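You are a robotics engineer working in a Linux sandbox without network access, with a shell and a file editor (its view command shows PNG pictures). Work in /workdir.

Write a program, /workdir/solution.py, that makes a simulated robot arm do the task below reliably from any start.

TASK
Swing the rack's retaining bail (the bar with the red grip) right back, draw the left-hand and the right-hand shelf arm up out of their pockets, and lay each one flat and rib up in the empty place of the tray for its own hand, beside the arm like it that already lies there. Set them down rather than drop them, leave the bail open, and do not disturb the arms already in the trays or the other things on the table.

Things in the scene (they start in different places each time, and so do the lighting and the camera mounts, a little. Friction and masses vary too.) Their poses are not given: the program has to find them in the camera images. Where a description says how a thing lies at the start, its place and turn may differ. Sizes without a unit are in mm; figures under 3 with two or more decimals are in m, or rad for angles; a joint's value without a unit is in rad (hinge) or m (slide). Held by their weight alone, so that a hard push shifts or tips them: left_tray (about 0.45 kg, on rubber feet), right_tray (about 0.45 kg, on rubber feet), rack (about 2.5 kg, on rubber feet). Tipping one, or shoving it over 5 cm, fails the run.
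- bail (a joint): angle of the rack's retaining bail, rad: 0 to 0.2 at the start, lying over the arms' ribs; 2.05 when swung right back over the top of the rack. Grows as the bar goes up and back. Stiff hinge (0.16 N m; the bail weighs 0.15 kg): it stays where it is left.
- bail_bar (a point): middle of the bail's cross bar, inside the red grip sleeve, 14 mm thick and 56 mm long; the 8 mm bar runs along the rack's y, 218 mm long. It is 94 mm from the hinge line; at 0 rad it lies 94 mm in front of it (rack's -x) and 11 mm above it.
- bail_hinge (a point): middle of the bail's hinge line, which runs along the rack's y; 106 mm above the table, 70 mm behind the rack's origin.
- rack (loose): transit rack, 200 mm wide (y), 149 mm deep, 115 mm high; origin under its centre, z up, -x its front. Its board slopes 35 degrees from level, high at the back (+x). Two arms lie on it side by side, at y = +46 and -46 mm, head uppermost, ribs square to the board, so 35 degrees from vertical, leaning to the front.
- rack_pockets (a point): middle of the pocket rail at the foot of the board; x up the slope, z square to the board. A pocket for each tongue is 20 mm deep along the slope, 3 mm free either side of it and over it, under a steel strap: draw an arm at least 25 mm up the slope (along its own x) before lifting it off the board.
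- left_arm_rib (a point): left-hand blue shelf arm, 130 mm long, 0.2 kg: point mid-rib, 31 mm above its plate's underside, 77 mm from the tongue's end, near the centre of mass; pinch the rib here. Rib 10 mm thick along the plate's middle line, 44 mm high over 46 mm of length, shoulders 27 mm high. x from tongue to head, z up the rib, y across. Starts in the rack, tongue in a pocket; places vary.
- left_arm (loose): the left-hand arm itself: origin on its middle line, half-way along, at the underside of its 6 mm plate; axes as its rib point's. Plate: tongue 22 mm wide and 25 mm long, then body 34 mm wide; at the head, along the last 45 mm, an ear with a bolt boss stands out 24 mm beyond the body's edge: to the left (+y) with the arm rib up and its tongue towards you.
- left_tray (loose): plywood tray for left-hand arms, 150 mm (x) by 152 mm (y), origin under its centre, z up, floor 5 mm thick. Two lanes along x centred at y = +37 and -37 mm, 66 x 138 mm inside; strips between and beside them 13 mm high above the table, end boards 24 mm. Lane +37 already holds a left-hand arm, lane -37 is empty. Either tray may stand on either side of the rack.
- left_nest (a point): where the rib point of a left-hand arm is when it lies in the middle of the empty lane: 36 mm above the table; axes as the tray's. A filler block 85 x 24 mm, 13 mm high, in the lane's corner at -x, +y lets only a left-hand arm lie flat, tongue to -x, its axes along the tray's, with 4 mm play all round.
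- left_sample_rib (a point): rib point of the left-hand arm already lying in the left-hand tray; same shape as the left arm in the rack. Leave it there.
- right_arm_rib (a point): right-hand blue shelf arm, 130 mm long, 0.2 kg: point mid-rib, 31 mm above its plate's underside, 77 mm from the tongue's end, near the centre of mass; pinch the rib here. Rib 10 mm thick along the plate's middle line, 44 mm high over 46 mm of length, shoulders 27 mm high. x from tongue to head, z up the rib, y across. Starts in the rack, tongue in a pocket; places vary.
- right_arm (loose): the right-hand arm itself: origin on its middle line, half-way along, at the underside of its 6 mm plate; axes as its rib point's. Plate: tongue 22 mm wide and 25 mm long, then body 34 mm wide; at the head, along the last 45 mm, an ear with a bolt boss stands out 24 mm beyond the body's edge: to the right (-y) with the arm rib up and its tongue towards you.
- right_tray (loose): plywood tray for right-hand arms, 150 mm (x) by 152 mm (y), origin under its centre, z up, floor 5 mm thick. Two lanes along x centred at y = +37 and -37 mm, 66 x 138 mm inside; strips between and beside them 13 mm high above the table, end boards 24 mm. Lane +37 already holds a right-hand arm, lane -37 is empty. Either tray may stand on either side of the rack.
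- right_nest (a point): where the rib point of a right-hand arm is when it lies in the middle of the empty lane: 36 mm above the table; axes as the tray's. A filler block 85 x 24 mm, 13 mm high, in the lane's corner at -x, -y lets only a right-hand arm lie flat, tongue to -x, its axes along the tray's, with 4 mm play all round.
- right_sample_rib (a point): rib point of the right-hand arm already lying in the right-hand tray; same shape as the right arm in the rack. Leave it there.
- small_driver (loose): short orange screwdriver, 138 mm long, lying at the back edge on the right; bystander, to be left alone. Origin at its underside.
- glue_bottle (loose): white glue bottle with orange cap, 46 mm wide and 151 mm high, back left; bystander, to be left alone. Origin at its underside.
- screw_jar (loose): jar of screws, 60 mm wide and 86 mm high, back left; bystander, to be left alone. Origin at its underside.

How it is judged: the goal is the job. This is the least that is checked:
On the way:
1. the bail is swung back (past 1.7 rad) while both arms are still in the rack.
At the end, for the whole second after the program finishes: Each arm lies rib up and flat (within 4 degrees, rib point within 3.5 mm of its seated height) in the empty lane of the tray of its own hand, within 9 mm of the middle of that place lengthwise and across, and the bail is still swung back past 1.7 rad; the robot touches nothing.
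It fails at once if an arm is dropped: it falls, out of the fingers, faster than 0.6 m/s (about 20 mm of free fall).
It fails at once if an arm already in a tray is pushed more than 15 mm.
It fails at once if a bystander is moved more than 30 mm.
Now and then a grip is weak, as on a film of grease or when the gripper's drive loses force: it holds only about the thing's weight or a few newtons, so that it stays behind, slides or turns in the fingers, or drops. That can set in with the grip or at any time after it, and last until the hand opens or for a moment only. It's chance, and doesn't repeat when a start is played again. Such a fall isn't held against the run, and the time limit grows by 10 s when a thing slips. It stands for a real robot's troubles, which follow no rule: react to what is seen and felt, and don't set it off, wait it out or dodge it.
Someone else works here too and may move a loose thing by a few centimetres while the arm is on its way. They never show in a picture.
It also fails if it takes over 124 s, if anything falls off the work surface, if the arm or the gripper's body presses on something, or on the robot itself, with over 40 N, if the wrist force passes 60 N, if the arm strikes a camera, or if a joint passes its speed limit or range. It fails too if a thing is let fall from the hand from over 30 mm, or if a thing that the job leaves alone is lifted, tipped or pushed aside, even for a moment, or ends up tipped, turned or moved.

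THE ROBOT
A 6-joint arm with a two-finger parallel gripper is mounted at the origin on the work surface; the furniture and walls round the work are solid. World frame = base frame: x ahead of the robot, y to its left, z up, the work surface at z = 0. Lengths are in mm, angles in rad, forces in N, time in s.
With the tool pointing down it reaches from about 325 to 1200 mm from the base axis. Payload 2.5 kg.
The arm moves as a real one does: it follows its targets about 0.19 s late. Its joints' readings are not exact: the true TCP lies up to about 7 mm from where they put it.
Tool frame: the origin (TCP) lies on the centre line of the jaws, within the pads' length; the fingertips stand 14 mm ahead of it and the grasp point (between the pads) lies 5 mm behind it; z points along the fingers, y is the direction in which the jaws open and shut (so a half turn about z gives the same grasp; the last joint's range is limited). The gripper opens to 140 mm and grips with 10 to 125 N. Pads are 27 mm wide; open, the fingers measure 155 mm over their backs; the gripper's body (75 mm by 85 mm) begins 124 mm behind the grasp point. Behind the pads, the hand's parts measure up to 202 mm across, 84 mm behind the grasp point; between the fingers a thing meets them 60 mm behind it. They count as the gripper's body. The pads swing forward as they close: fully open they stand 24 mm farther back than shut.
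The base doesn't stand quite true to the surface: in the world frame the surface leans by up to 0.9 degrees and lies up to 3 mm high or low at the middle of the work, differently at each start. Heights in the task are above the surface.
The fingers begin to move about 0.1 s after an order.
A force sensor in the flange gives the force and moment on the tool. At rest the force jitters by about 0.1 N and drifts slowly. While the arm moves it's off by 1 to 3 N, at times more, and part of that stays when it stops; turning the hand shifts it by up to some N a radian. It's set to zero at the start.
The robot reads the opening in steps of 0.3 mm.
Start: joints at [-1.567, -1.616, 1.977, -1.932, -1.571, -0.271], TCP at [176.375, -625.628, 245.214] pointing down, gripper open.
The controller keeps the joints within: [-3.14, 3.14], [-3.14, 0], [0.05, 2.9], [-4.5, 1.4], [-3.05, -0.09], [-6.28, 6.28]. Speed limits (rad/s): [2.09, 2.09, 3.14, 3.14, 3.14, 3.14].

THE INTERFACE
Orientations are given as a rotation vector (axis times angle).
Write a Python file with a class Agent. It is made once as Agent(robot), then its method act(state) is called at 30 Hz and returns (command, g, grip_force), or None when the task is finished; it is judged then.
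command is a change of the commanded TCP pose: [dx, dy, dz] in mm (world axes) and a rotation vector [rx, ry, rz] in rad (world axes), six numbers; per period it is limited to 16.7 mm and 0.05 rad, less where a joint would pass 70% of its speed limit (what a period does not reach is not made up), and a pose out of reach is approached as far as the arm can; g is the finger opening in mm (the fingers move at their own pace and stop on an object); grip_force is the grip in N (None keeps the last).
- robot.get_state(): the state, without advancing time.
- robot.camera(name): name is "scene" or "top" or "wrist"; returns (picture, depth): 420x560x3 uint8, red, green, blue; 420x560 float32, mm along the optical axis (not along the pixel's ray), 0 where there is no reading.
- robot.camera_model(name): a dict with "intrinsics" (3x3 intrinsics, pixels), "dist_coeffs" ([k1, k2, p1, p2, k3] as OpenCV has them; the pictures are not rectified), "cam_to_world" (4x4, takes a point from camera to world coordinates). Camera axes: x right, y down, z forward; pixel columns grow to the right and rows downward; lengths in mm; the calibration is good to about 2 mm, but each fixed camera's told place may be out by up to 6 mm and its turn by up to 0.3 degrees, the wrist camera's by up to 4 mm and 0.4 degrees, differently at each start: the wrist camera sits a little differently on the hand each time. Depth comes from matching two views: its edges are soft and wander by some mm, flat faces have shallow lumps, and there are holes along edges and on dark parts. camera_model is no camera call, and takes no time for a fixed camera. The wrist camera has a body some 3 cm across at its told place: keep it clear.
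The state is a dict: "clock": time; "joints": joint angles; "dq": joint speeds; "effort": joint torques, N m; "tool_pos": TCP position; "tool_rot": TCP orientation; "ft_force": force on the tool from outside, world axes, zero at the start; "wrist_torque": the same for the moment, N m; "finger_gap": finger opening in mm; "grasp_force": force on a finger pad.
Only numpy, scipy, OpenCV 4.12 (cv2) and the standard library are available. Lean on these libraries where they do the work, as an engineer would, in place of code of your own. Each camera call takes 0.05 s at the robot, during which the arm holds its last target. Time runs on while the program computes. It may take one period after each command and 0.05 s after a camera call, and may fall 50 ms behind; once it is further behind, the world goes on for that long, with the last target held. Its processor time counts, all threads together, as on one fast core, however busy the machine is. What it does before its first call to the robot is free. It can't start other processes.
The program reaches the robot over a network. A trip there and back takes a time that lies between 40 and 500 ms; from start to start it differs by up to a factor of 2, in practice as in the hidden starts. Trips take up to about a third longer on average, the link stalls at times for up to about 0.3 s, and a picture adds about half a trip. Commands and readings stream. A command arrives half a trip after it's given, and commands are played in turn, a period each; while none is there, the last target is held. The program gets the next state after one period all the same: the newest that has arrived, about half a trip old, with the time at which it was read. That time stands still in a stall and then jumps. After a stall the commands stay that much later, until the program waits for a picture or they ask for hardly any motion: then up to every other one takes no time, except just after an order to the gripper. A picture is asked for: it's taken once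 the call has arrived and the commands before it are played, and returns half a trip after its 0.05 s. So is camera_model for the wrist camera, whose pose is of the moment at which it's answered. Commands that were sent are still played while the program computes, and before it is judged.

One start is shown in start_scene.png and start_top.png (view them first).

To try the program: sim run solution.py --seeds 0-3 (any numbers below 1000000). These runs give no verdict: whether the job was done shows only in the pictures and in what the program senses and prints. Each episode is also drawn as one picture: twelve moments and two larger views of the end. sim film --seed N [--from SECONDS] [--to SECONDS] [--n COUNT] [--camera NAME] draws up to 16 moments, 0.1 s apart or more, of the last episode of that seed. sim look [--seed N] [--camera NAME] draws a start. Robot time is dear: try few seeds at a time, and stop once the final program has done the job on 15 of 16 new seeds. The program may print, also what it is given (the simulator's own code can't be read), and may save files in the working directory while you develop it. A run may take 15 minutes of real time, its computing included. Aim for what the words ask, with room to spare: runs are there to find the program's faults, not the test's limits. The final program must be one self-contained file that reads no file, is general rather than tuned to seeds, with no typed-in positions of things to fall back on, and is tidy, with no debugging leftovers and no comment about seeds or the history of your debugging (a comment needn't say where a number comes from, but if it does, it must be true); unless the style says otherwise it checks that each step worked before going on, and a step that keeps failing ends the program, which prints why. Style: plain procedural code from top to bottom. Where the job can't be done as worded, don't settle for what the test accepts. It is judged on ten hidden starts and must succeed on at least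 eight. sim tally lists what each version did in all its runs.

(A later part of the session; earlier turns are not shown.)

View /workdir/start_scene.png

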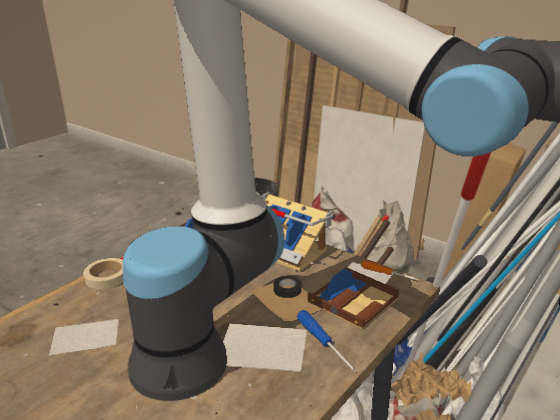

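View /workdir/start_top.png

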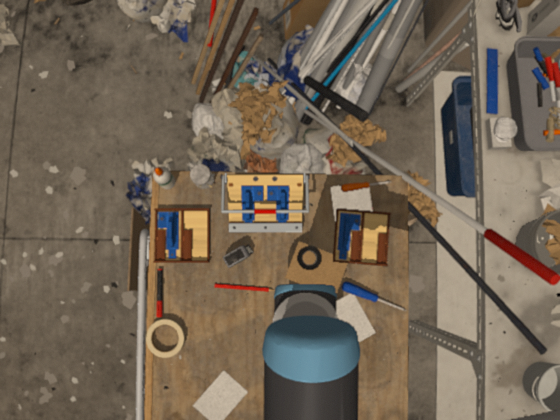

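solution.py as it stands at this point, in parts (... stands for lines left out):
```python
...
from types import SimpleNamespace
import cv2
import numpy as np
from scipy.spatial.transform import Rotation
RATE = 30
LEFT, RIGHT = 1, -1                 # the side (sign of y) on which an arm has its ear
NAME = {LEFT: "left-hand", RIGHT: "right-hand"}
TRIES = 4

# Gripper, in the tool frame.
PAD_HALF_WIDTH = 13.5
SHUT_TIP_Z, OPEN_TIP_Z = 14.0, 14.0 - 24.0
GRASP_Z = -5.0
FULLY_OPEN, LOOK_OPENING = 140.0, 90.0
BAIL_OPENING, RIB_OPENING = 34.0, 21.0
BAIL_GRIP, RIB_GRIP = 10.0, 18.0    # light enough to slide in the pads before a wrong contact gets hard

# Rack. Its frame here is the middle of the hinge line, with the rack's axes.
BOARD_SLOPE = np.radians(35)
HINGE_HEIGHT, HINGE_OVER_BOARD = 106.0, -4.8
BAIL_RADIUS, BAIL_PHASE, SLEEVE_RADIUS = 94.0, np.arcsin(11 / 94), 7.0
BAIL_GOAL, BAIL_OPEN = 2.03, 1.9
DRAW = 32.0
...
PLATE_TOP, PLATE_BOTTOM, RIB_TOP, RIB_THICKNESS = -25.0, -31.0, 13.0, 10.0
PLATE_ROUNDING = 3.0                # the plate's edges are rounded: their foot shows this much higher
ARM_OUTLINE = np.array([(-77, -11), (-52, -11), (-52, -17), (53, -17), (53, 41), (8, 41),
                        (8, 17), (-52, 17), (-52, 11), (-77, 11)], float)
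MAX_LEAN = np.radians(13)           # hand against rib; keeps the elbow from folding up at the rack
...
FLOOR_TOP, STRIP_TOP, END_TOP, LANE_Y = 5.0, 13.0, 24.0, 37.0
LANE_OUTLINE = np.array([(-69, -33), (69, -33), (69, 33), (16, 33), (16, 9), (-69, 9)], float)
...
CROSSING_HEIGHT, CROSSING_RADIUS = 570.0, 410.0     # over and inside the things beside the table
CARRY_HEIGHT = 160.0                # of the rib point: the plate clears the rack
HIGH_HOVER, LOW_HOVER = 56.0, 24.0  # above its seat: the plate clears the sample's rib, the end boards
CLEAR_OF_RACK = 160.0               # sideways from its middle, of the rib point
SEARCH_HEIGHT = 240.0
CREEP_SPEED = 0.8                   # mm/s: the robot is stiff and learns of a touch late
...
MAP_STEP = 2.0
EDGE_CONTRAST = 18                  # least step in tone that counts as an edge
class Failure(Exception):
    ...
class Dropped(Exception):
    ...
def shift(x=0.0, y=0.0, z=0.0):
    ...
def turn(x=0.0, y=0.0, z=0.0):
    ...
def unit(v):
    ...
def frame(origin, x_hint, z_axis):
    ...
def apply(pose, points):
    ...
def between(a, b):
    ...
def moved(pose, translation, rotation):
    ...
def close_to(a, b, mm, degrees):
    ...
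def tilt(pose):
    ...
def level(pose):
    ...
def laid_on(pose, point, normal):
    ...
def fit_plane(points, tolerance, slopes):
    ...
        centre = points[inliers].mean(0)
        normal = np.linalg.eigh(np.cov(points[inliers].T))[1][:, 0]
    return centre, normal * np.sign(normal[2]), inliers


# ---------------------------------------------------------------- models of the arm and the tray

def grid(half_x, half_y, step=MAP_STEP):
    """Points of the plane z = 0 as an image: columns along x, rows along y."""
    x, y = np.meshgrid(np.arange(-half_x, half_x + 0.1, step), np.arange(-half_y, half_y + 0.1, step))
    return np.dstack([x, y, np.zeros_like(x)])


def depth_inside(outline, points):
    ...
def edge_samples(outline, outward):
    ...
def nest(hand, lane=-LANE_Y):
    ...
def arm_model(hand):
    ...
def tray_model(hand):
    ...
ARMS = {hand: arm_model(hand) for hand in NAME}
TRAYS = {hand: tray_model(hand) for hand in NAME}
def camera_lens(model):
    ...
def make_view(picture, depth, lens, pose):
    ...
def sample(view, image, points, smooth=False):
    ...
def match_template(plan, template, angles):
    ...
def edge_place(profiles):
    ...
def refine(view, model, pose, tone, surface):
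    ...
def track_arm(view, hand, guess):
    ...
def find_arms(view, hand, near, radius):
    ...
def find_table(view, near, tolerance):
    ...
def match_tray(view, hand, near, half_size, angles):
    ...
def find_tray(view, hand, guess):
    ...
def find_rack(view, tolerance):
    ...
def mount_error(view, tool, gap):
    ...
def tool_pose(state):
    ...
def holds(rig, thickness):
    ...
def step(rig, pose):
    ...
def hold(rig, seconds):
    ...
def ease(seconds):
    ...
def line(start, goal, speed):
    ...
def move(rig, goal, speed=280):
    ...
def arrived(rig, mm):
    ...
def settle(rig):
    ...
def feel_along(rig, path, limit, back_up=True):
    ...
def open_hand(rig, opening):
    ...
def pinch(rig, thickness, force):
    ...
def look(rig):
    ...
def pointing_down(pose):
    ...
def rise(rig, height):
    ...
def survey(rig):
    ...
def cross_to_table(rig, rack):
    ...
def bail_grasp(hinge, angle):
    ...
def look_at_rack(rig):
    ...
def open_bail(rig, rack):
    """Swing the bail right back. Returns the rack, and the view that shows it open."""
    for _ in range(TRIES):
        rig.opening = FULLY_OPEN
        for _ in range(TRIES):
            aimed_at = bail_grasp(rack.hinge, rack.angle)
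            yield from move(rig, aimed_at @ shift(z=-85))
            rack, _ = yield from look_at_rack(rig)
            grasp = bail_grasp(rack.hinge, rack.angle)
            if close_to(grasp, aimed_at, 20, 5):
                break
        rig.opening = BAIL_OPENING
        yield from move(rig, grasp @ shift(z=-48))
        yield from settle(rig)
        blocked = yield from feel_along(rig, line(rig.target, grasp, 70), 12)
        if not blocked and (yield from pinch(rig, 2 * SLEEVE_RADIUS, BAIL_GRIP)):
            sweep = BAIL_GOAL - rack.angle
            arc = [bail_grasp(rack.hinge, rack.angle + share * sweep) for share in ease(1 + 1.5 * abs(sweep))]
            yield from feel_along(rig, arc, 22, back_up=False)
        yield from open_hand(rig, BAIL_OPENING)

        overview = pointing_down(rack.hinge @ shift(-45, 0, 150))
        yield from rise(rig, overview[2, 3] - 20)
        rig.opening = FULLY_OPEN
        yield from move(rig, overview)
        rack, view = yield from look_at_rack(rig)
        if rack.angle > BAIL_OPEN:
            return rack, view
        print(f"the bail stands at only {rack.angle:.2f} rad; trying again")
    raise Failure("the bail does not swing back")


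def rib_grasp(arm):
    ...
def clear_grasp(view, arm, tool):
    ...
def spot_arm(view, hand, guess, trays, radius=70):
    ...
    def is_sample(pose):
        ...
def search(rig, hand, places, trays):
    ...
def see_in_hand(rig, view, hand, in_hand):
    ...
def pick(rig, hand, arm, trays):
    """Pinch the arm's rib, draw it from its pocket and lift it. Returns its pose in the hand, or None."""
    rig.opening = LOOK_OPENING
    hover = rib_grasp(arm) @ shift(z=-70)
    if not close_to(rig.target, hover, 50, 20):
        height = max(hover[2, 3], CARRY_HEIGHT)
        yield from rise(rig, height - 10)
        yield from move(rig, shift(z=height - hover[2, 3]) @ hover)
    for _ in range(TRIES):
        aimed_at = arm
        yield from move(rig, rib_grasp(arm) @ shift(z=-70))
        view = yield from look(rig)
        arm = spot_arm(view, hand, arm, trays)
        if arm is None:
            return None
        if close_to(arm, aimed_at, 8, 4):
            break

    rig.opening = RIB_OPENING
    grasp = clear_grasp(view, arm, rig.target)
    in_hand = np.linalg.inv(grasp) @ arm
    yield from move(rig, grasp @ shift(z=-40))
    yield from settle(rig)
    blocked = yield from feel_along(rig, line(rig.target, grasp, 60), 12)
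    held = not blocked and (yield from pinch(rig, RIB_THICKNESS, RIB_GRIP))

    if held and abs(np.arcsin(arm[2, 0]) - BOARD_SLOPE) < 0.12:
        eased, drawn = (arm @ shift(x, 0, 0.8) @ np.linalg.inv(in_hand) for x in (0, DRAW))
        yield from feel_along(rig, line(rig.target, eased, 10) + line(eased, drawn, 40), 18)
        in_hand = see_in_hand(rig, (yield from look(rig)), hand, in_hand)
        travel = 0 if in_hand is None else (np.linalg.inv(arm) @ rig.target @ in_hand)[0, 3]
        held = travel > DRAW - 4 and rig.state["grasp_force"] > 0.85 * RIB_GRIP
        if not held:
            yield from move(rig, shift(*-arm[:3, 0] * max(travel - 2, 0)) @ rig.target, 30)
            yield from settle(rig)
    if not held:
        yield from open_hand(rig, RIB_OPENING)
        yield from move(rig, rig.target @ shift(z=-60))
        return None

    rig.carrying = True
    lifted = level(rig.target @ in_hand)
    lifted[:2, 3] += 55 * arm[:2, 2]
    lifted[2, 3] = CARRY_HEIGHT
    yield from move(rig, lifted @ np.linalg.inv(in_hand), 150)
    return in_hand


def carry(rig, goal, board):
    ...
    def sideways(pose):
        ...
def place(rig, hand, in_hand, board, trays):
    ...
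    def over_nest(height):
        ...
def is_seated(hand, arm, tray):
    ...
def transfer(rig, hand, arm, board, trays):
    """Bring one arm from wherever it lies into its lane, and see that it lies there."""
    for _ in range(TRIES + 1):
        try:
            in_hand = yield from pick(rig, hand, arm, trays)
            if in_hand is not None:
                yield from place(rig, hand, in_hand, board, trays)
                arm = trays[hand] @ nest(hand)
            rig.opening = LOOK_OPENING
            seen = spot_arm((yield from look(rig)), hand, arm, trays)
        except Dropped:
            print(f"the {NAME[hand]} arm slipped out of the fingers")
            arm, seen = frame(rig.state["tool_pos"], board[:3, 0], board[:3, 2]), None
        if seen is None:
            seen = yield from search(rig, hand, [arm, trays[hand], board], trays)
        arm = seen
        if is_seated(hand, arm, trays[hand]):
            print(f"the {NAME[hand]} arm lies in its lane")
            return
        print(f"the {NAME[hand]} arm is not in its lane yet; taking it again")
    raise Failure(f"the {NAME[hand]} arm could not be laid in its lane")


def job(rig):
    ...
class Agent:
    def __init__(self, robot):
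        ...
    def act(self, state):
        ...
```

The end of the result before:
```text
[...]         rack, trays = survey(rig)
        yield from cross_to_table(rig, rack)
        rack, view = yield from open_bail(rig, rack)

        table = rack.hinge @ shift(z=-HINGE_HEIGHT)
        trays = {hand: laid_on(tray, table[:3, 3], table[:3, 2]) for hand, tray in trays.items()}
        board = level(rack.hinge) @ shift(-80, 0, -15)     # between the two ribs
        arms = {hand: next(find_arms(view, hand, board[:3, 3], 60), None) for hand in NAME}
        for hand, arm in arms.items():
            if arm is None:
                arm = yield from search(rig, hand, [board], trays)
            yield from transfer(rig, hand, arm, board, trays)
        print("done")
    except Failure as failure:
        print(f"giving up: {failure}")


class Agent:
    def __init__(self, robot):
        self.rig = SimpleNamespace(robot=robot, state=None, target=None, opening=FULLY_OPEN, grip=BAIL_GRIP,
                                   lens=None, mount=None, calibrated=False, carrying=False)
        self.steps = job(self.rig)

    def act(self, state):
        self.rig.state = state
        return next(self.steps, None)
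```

```bash
cd /workdir; python3 - <<'E'
s=open('solution.py').read()
def rep(a,b):
    global s
    assert s.count(a)==1,a
    s=s.replace(a,b)
rep("    # light enough to slide in the pads before a wrong contact gets hard","    # N; light, so that the pads give way if something jams")
rep("def grid(half_x, half_y, step=MAP_STEP):","def grid(half_x, half_y):")
rep("np.meshgrid(np.arange(-half_x, half_x + 0.1, step), np.arange(-half_y, half_y + 0.1, step))","np.meshgrid(*(np.arange(-half, half + 0.1, MAP_STEP) for half in (half_x, half_y)))")
rep("""        if not held:
            yield from move(rig, shift(*-arm""","""        if not held:
            print(f"the grip on the {NAME[hand]} arm did not hold while drawing it")
            yield from move(rig, shift(*-arm""")
rep("""    if held and abs(np.arcsin""","""    # An arm that slopes like the board may have its tongue in a pocket: draw it, and see that it came along.
    if held and abs(np.arcsin""")
rep("""            print(f"the {NAME[hand]} arm lies in its lane")
""","""            x, y, _ = apply(np.linalg.inv(trays[hand] @ nest(hand)), arm[:3, 3])
            print(f"the {NAME[hand]} arm lies in its lane, {np.hypot(x, y):.1f} mm from the middle")
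""")
rep("""        if rack.angle > BAIL_OPEN:
""","""        if rack.angle > BAIL_OPEN:
            print(f"the bail is open, at {rack.angle:.2f} rad")
""")
open('solution.py','w').write(s)
E
sim run solution.py --seeds 100-107
```

```text
seed 100: ran (76.29 s, 1.96 s of it while the program computed)
  peaks (forces smoothed over 0.04 s; joint_speed as a share of its limit): {'wrist_N': 20.05, 'joint_speed': 0.39}
  printed:
    the bail is open, at 2.00 rad
    the left-hand arm lies in its lane, 1.0 mm from the middle
    the right-hand arm lies in its lane, 1.0 mm from the middle
    done
seed 101: ran (75.69 s, 1.93 s of it while the program computed)
  peaks (forces smoothed over 0.04 s; joint_speed as a share of its limit): {'wrist_N': 20.26, 'joint_speed': 0.41}
  printed:
    the bail is open, at 1.98 rad
    the left-hand arm lies in its lane, 0.9 mm from the middle
    the right-hand arm lies in its lane, 1.1 mm from the middle
    done
seed 102: ran (69.28 s, 1.88 s of it while the program computed)
  peaks (forces smoothed over 0.04 s; joint_speed as a share of its limit): {'wrist_N': 13.13, 'joint_speed': 0.41}
  printed:
    the bail is open, at 2.03 rad
    the left-hand arm lies in its lane, 1.3 mm from the middle
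    the right-hand arm lies in its lane, 1.4 mm from the middle
    done
seed 103: ran (69.95 s, 1.96 s of it while the program computed)
  peaks (forces smoothed over 0.04 s; joint_speed as a share of its limit): {'wrist_N': 11.36, 'joint_speed': 0.41}
  printed:
    the bail is open, at 2.02 rad
    the left-hand arm lies in its lane, 1.2 mm from the middle
    the right-hand arm lies in its lane, 1.2 mm from the middle
    done
seed 104: ran (86.49 s, 2.79 s of it while the program computed)
  peaks (forces smoothed over 0.04 s; joint_speed as a share of its limit): {'wrist_N': 11.47, 'joint_speed': 0.42}
  printed:
    the bail is open, at 2.03 rad
    the grip on the left-hand arm did not hold while drawing it
    the left-hand arm is not in its lane yet; taking it again
    the left-hand arm lies in its lane, 1.1 mm from the middle
    the right-hand arm lies in its lane, 1.2 mm from the middle
    done
seed 105: ran (70.02 s, 2.05 s of it while the program computed)
  peaks (forces smoothed over 0.04 s; joint_speed as a share of its limit): {'wrist_N': 9.69, 'joint_speed': 0.41}
  printed:
    the bail is open, at 2.02 rad
    the left-hand arm lies in its lane, 1.0 mm from the middle
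    the right-hand arm lies in its lane, 1.1 mm from the middle
    done
seed 106: ran (94.26 s, 2.55 s of it while the program computed)
  peaks (forces smoothed over 0.04 s; joint_speed as a share of its limit): {'wrist_N': 14.94, 'joint_speed': 0.37}
  printed:
    the bail is open, at 2.02 rad
    the left-hand arm lies in its lane, 1.3 mm from the middle
    the grip on the right-hand arm did not hold while drawing it
    the right-hand arm is not in its lane yet; taking it again
    the right-hand arm lies in its lane, 1.0 mm from the middle
    done
seed 107: ran (70.89 s, 2.17 s of it while the program computed)
  peaks (forces smoothed over 0.04 s; joint_speed as a share of its limit): {'wrist_N': 11.2, 'joint_speed': 0.39}
  printed:
    the bail is open, at 2.02 rad
    the left-hand arm lies in its lane, 1.3 mm from the middle
    the right-hand arm lies in its lane, 1.2 mm from the middle
    done
seed 100 drawn, picture: /workdir/pics/film_30_100.png
seed 101 drawn, picture: /workdir/pics/film_30_101.png
seed 102 drawn, picture: /workdir/pics/film_30_102.png
seed 103 drawn, picture: /workdir/pics/film_30_103.png
seed 104 drawn, picture: /workdir/pics/film_30_104.png
seed 105 drawn, picture: /workdir/pics/film_30_105.png
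seed 106 drawn, picture: /workdir/pics/film_30_106.png
seed 107 drawn, picture: /workdir/pics/film_30_107.png
8 run
```

```bash
cd /workdir; sim run solution.py --seeds 108-115 | grep -v drawn; python3 - <<'E'
import cv2,glob,numpy as np
for name,seeds in (('o',range(100,108)),('o2',range(108,116))):
    ims=[]
    for s in seeds:
        im=cv2.imread(sorted(glob.glob(f'pics/film_*_{s}.png'))[-1]); 
        a=cv2.resize(im[675+165:675+325,740:1080],None,fx=1.6,fy=1.6,interpolation=cv2.INTER_CUBIC); b=im[675+70:675+326,40:400]
        c=np.hstack([a,b]); cv2.putText(c,str(s),(5,20),0,.7,(0,255,255),2); ims.append(c)
    cv2.imwrite(f'dev/{name}.png',np.vstack([np.hstack(ims[i:i+2]) for i in range(0,8,2)]))
E
```

View /workdir/dev/o.png

View /workdir/dev/o2.png

```text
seed 108: ran (75.4 s, 1.68 s of it while the program computed)
  peaks (forces smoothed over 0.04 s; joint_speed as a share of its limit): {'wrist_N': 11.78, 'joint_speed': 0.37}
  printed:
    the bail is open, at 2.02 rad
    the left-hand arm lies in its lane, 1.0 mm from the middle
    the right-hand arm lies in its lane, 0.7 mm from the middle
    done
seed 109: ran (71.28 s, 1.8 s of it while the program computed)
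  peaks (forces smoothed over 0.04 s; joint_speed as a share of its limit): {'wrist_N': 12.45, 'joint_speed': 0.4}
  printed:
    the bail is open, at 2.02 rad
    the left-hand arm lies in its lane, 1.0 mm from the middle
    the right-hand arm lies in its lane, 1.1 mm from the middle
    done
seed 110: ran (76.65 s, 1.85 s of it while the program computed)
  peaks (forces smoothed over 0.04 s; joint_speed as a share of its limit): {'wrist_N': 21.08, 'joint_speed': 0.41}
  printed:
    the bail is open, at 1.96 rad
    the left-hand arm lies in its lane, 1.2 mm from the middle
    the right-hand arm lies in its lane, 1.1 mm from the middle
    done
seed 111: ran (74.17 s, 1.97 s of it while the program computed)
  peaks (forces smoothed over 0.04 s; joint_speed as a share of its limit): {'wrist_N': 11.11, 'joint_speed': 0.39}
  printed:
    the bail is open, at 2.02 rad
    the left-hand arm lies in its lane, 1.2 mm from the middle
    the right-hand arm lies in its lane, 1.0 mm from the middle
    done
seed 112: ran (66.88 s, 1.75 s of it while the program computed)
  peaks (forces smoothed over 0.04 s; joint_speed as a share of its limit): {'wrist_N': 8.08, 'joint_speed': 0.43}
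  printed:
    the bail is open, at 2.02 rad
    the left-hand arm lies in its lane, 1.5 mm from the middle
    the right-hand arm lies in its lane, 1.4 mm from the middle
    done
seed 113: ran (92.12 s, 1.62 s of it while the program computed)
  peaks (forces smoothed over 0.04 s; joint_speed as a share of its limit): {'wrist_N': 17.62, 'joint_speed': 0.35}
  printed:
    the bail stands at only 1.53 rad; trying again
    the bail is open, at 2.01 rad
    the left-hand arm lies in its lane, 1.0 mm from the middle
    the right-hand arm lies in its lane, 1.0 mm from the middle
    done
seed 114: ran (66.91 s, 1.86 s of it while the program computed)
  peaks (forces smoothed over 0.04 s; joint_speed as a share of its limit): {'wrist_N': 8.21, 'joint_speed': 0.38}
  printed:
    the bail is open, at 2.02 rad
    the left-hand arm lies in its lane, 1.2 mm from the middle
    the right-hand arm lies in its lane, 1.0 mm from the middle
    done
seed 115: ran (69.35 s, 1.88 s of it while the program computed)
  peaks (forces smoothed over 0.04 s; joint_speed as a share of its limit): {'wrist_N': 13.26, 'joint_speed': 0.35}
  printed:
    the bail is open, at 2.02 rad
    the left-hand arm lies in its lane, 1.6 mm from the middle
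    the right-hand arm lies in its lane, 1.3 mm from the middle
    done
8 run
```

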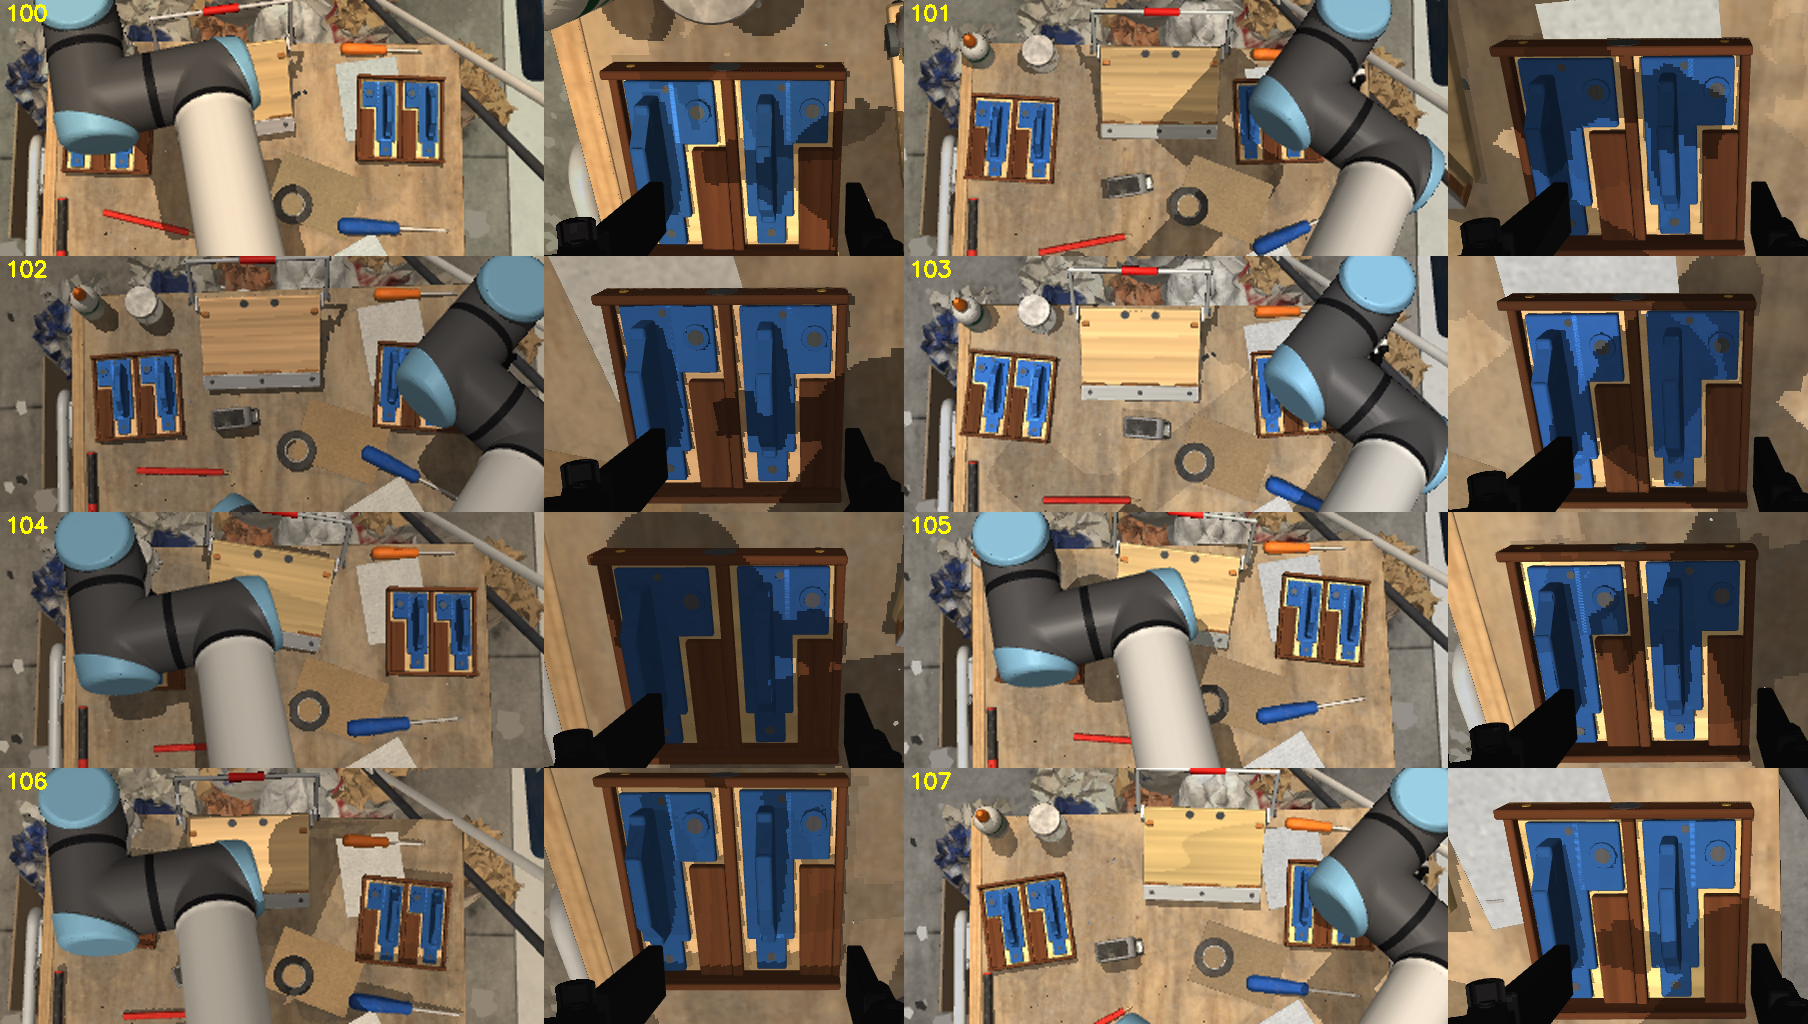

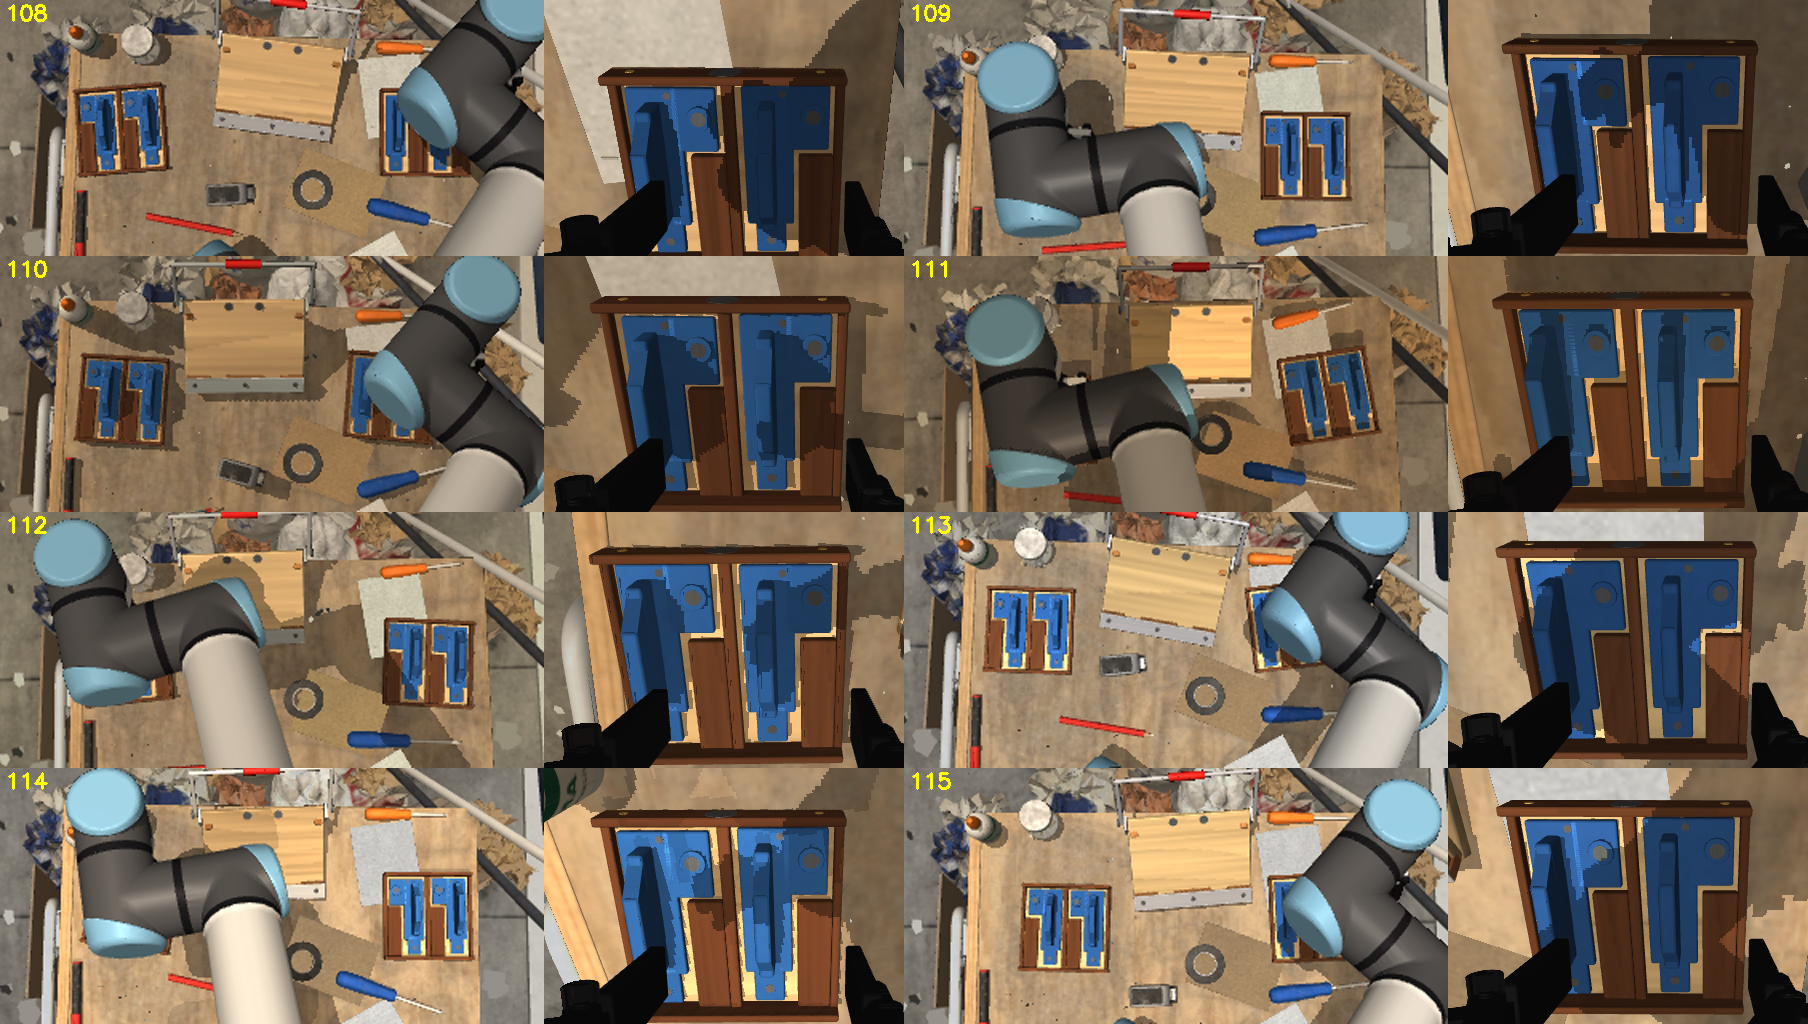

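```bash
cd /workdir; sim film --seed 113 --from 13.5 --to 22 --n 12 --camera wrist; sim film --seed 110 --from 12.5 --to 21 --n 12 --camera wrist; sim tally
```

```text
picture: /workdir/pics/part_0_113.png
picture: /workdir/pics/part_1_110.png
version 1, dev/p0.py: 1 runs, on seeds 0; peak wrist force 0 N, highest fall 0 mm, largest shift of a thing to be left alone 0 mm
version 2, dev/p1.py: 1 runs, on seeds 4; peak wrist force 2 N, highest fall 0 mm, largest shift of a thing to be left alone 1 mm
version 3, dev/logged.py: 1 runs, on seeds 4; peak wrist force 43 N, highest fall 0 mm, largest shift of a thing to be left alone 1 mm
version 4, dev/logged.py: 3 runs, on seeds 5-7; peak wrist force 14 N, highest fall 0 mm, largest shift of a thing to be left alone 1 mm
version 5, dev/logged.py: 8 runs, on seeds 8-15; peak wrist force 18 N, highest fall 0 mm, largest shift of a thing to be left alone 1 mm
version 6, dev/logged.py: 4 runs, on seeds 13-16; peak wrist force 69 N, highest fall 84 mm, largest shift of a thing to be left alone 2 mm
version 7, dev/logged.py: 4 runs, on seeds 13-16; peak wrist force 63 N, highest fall 45 mm, largest shift of a thing to be left alone 1 mm
version 8, solution.py as it stands: 16 runs, on seeds 100-115; peak wrist force 21 N, highest fall 0 mm, largest shift of a thing to be left alone 2 mm
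```

View /workdir/pics/part_0_113.png

View /workdir/pics/part_1_110.png

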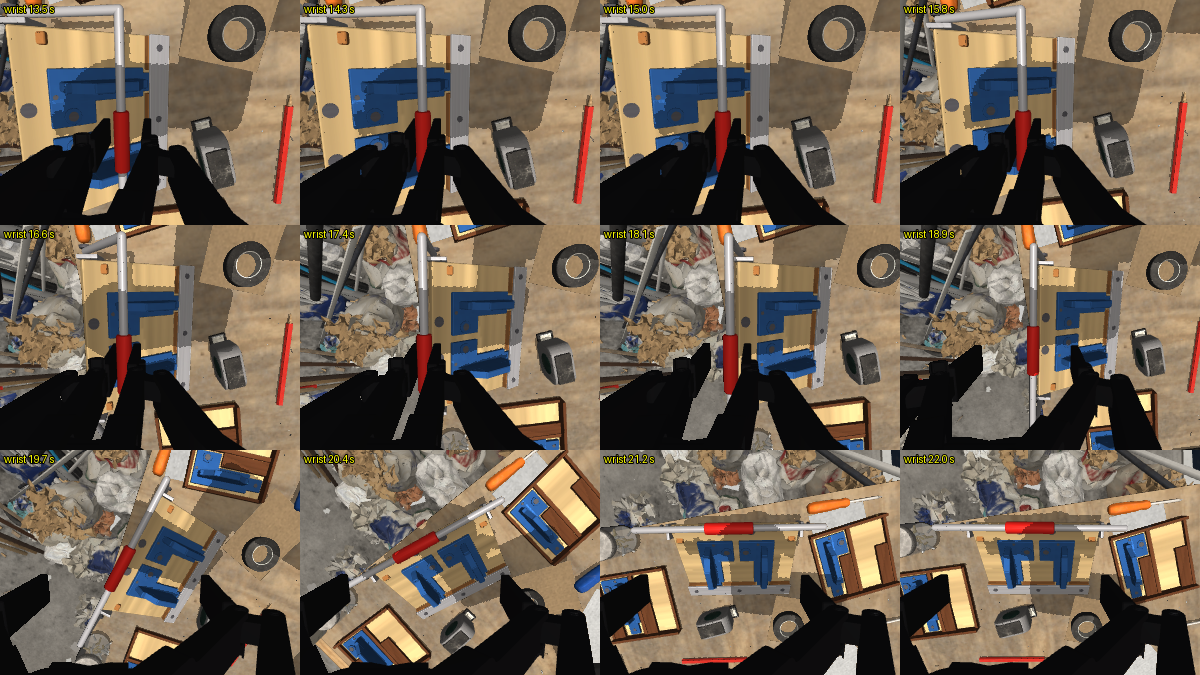

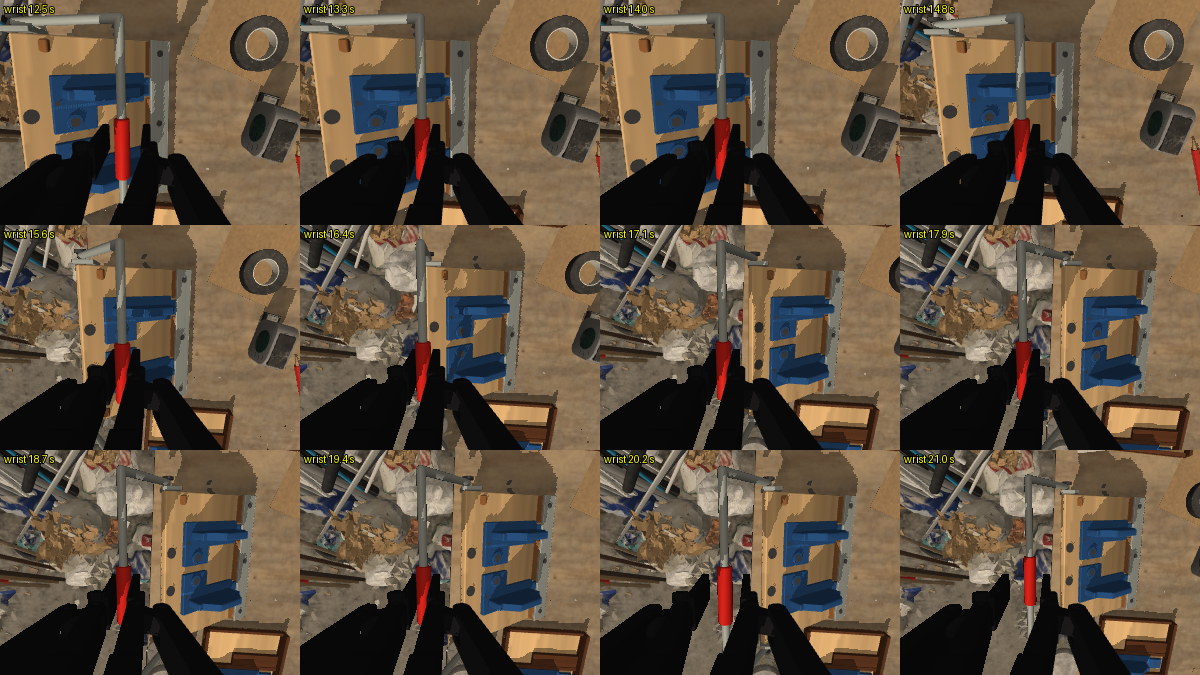

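```bash
cd /workdir; rm -rf dev/runs dev/lock_* dev/*.pkl __pycache__ dev/__pycache__; grep -nE "open\(|pickle|seed" solution.py; wc -l solution.py; sim tally | tail -1
```

```text
867 solution.py
version 8, solution.py as it stands: 16 runs, on seeds 100-115; peak wrist force 21 N, highest fall 0 mm, largest shift of a thing to be left alone 2 mm
```

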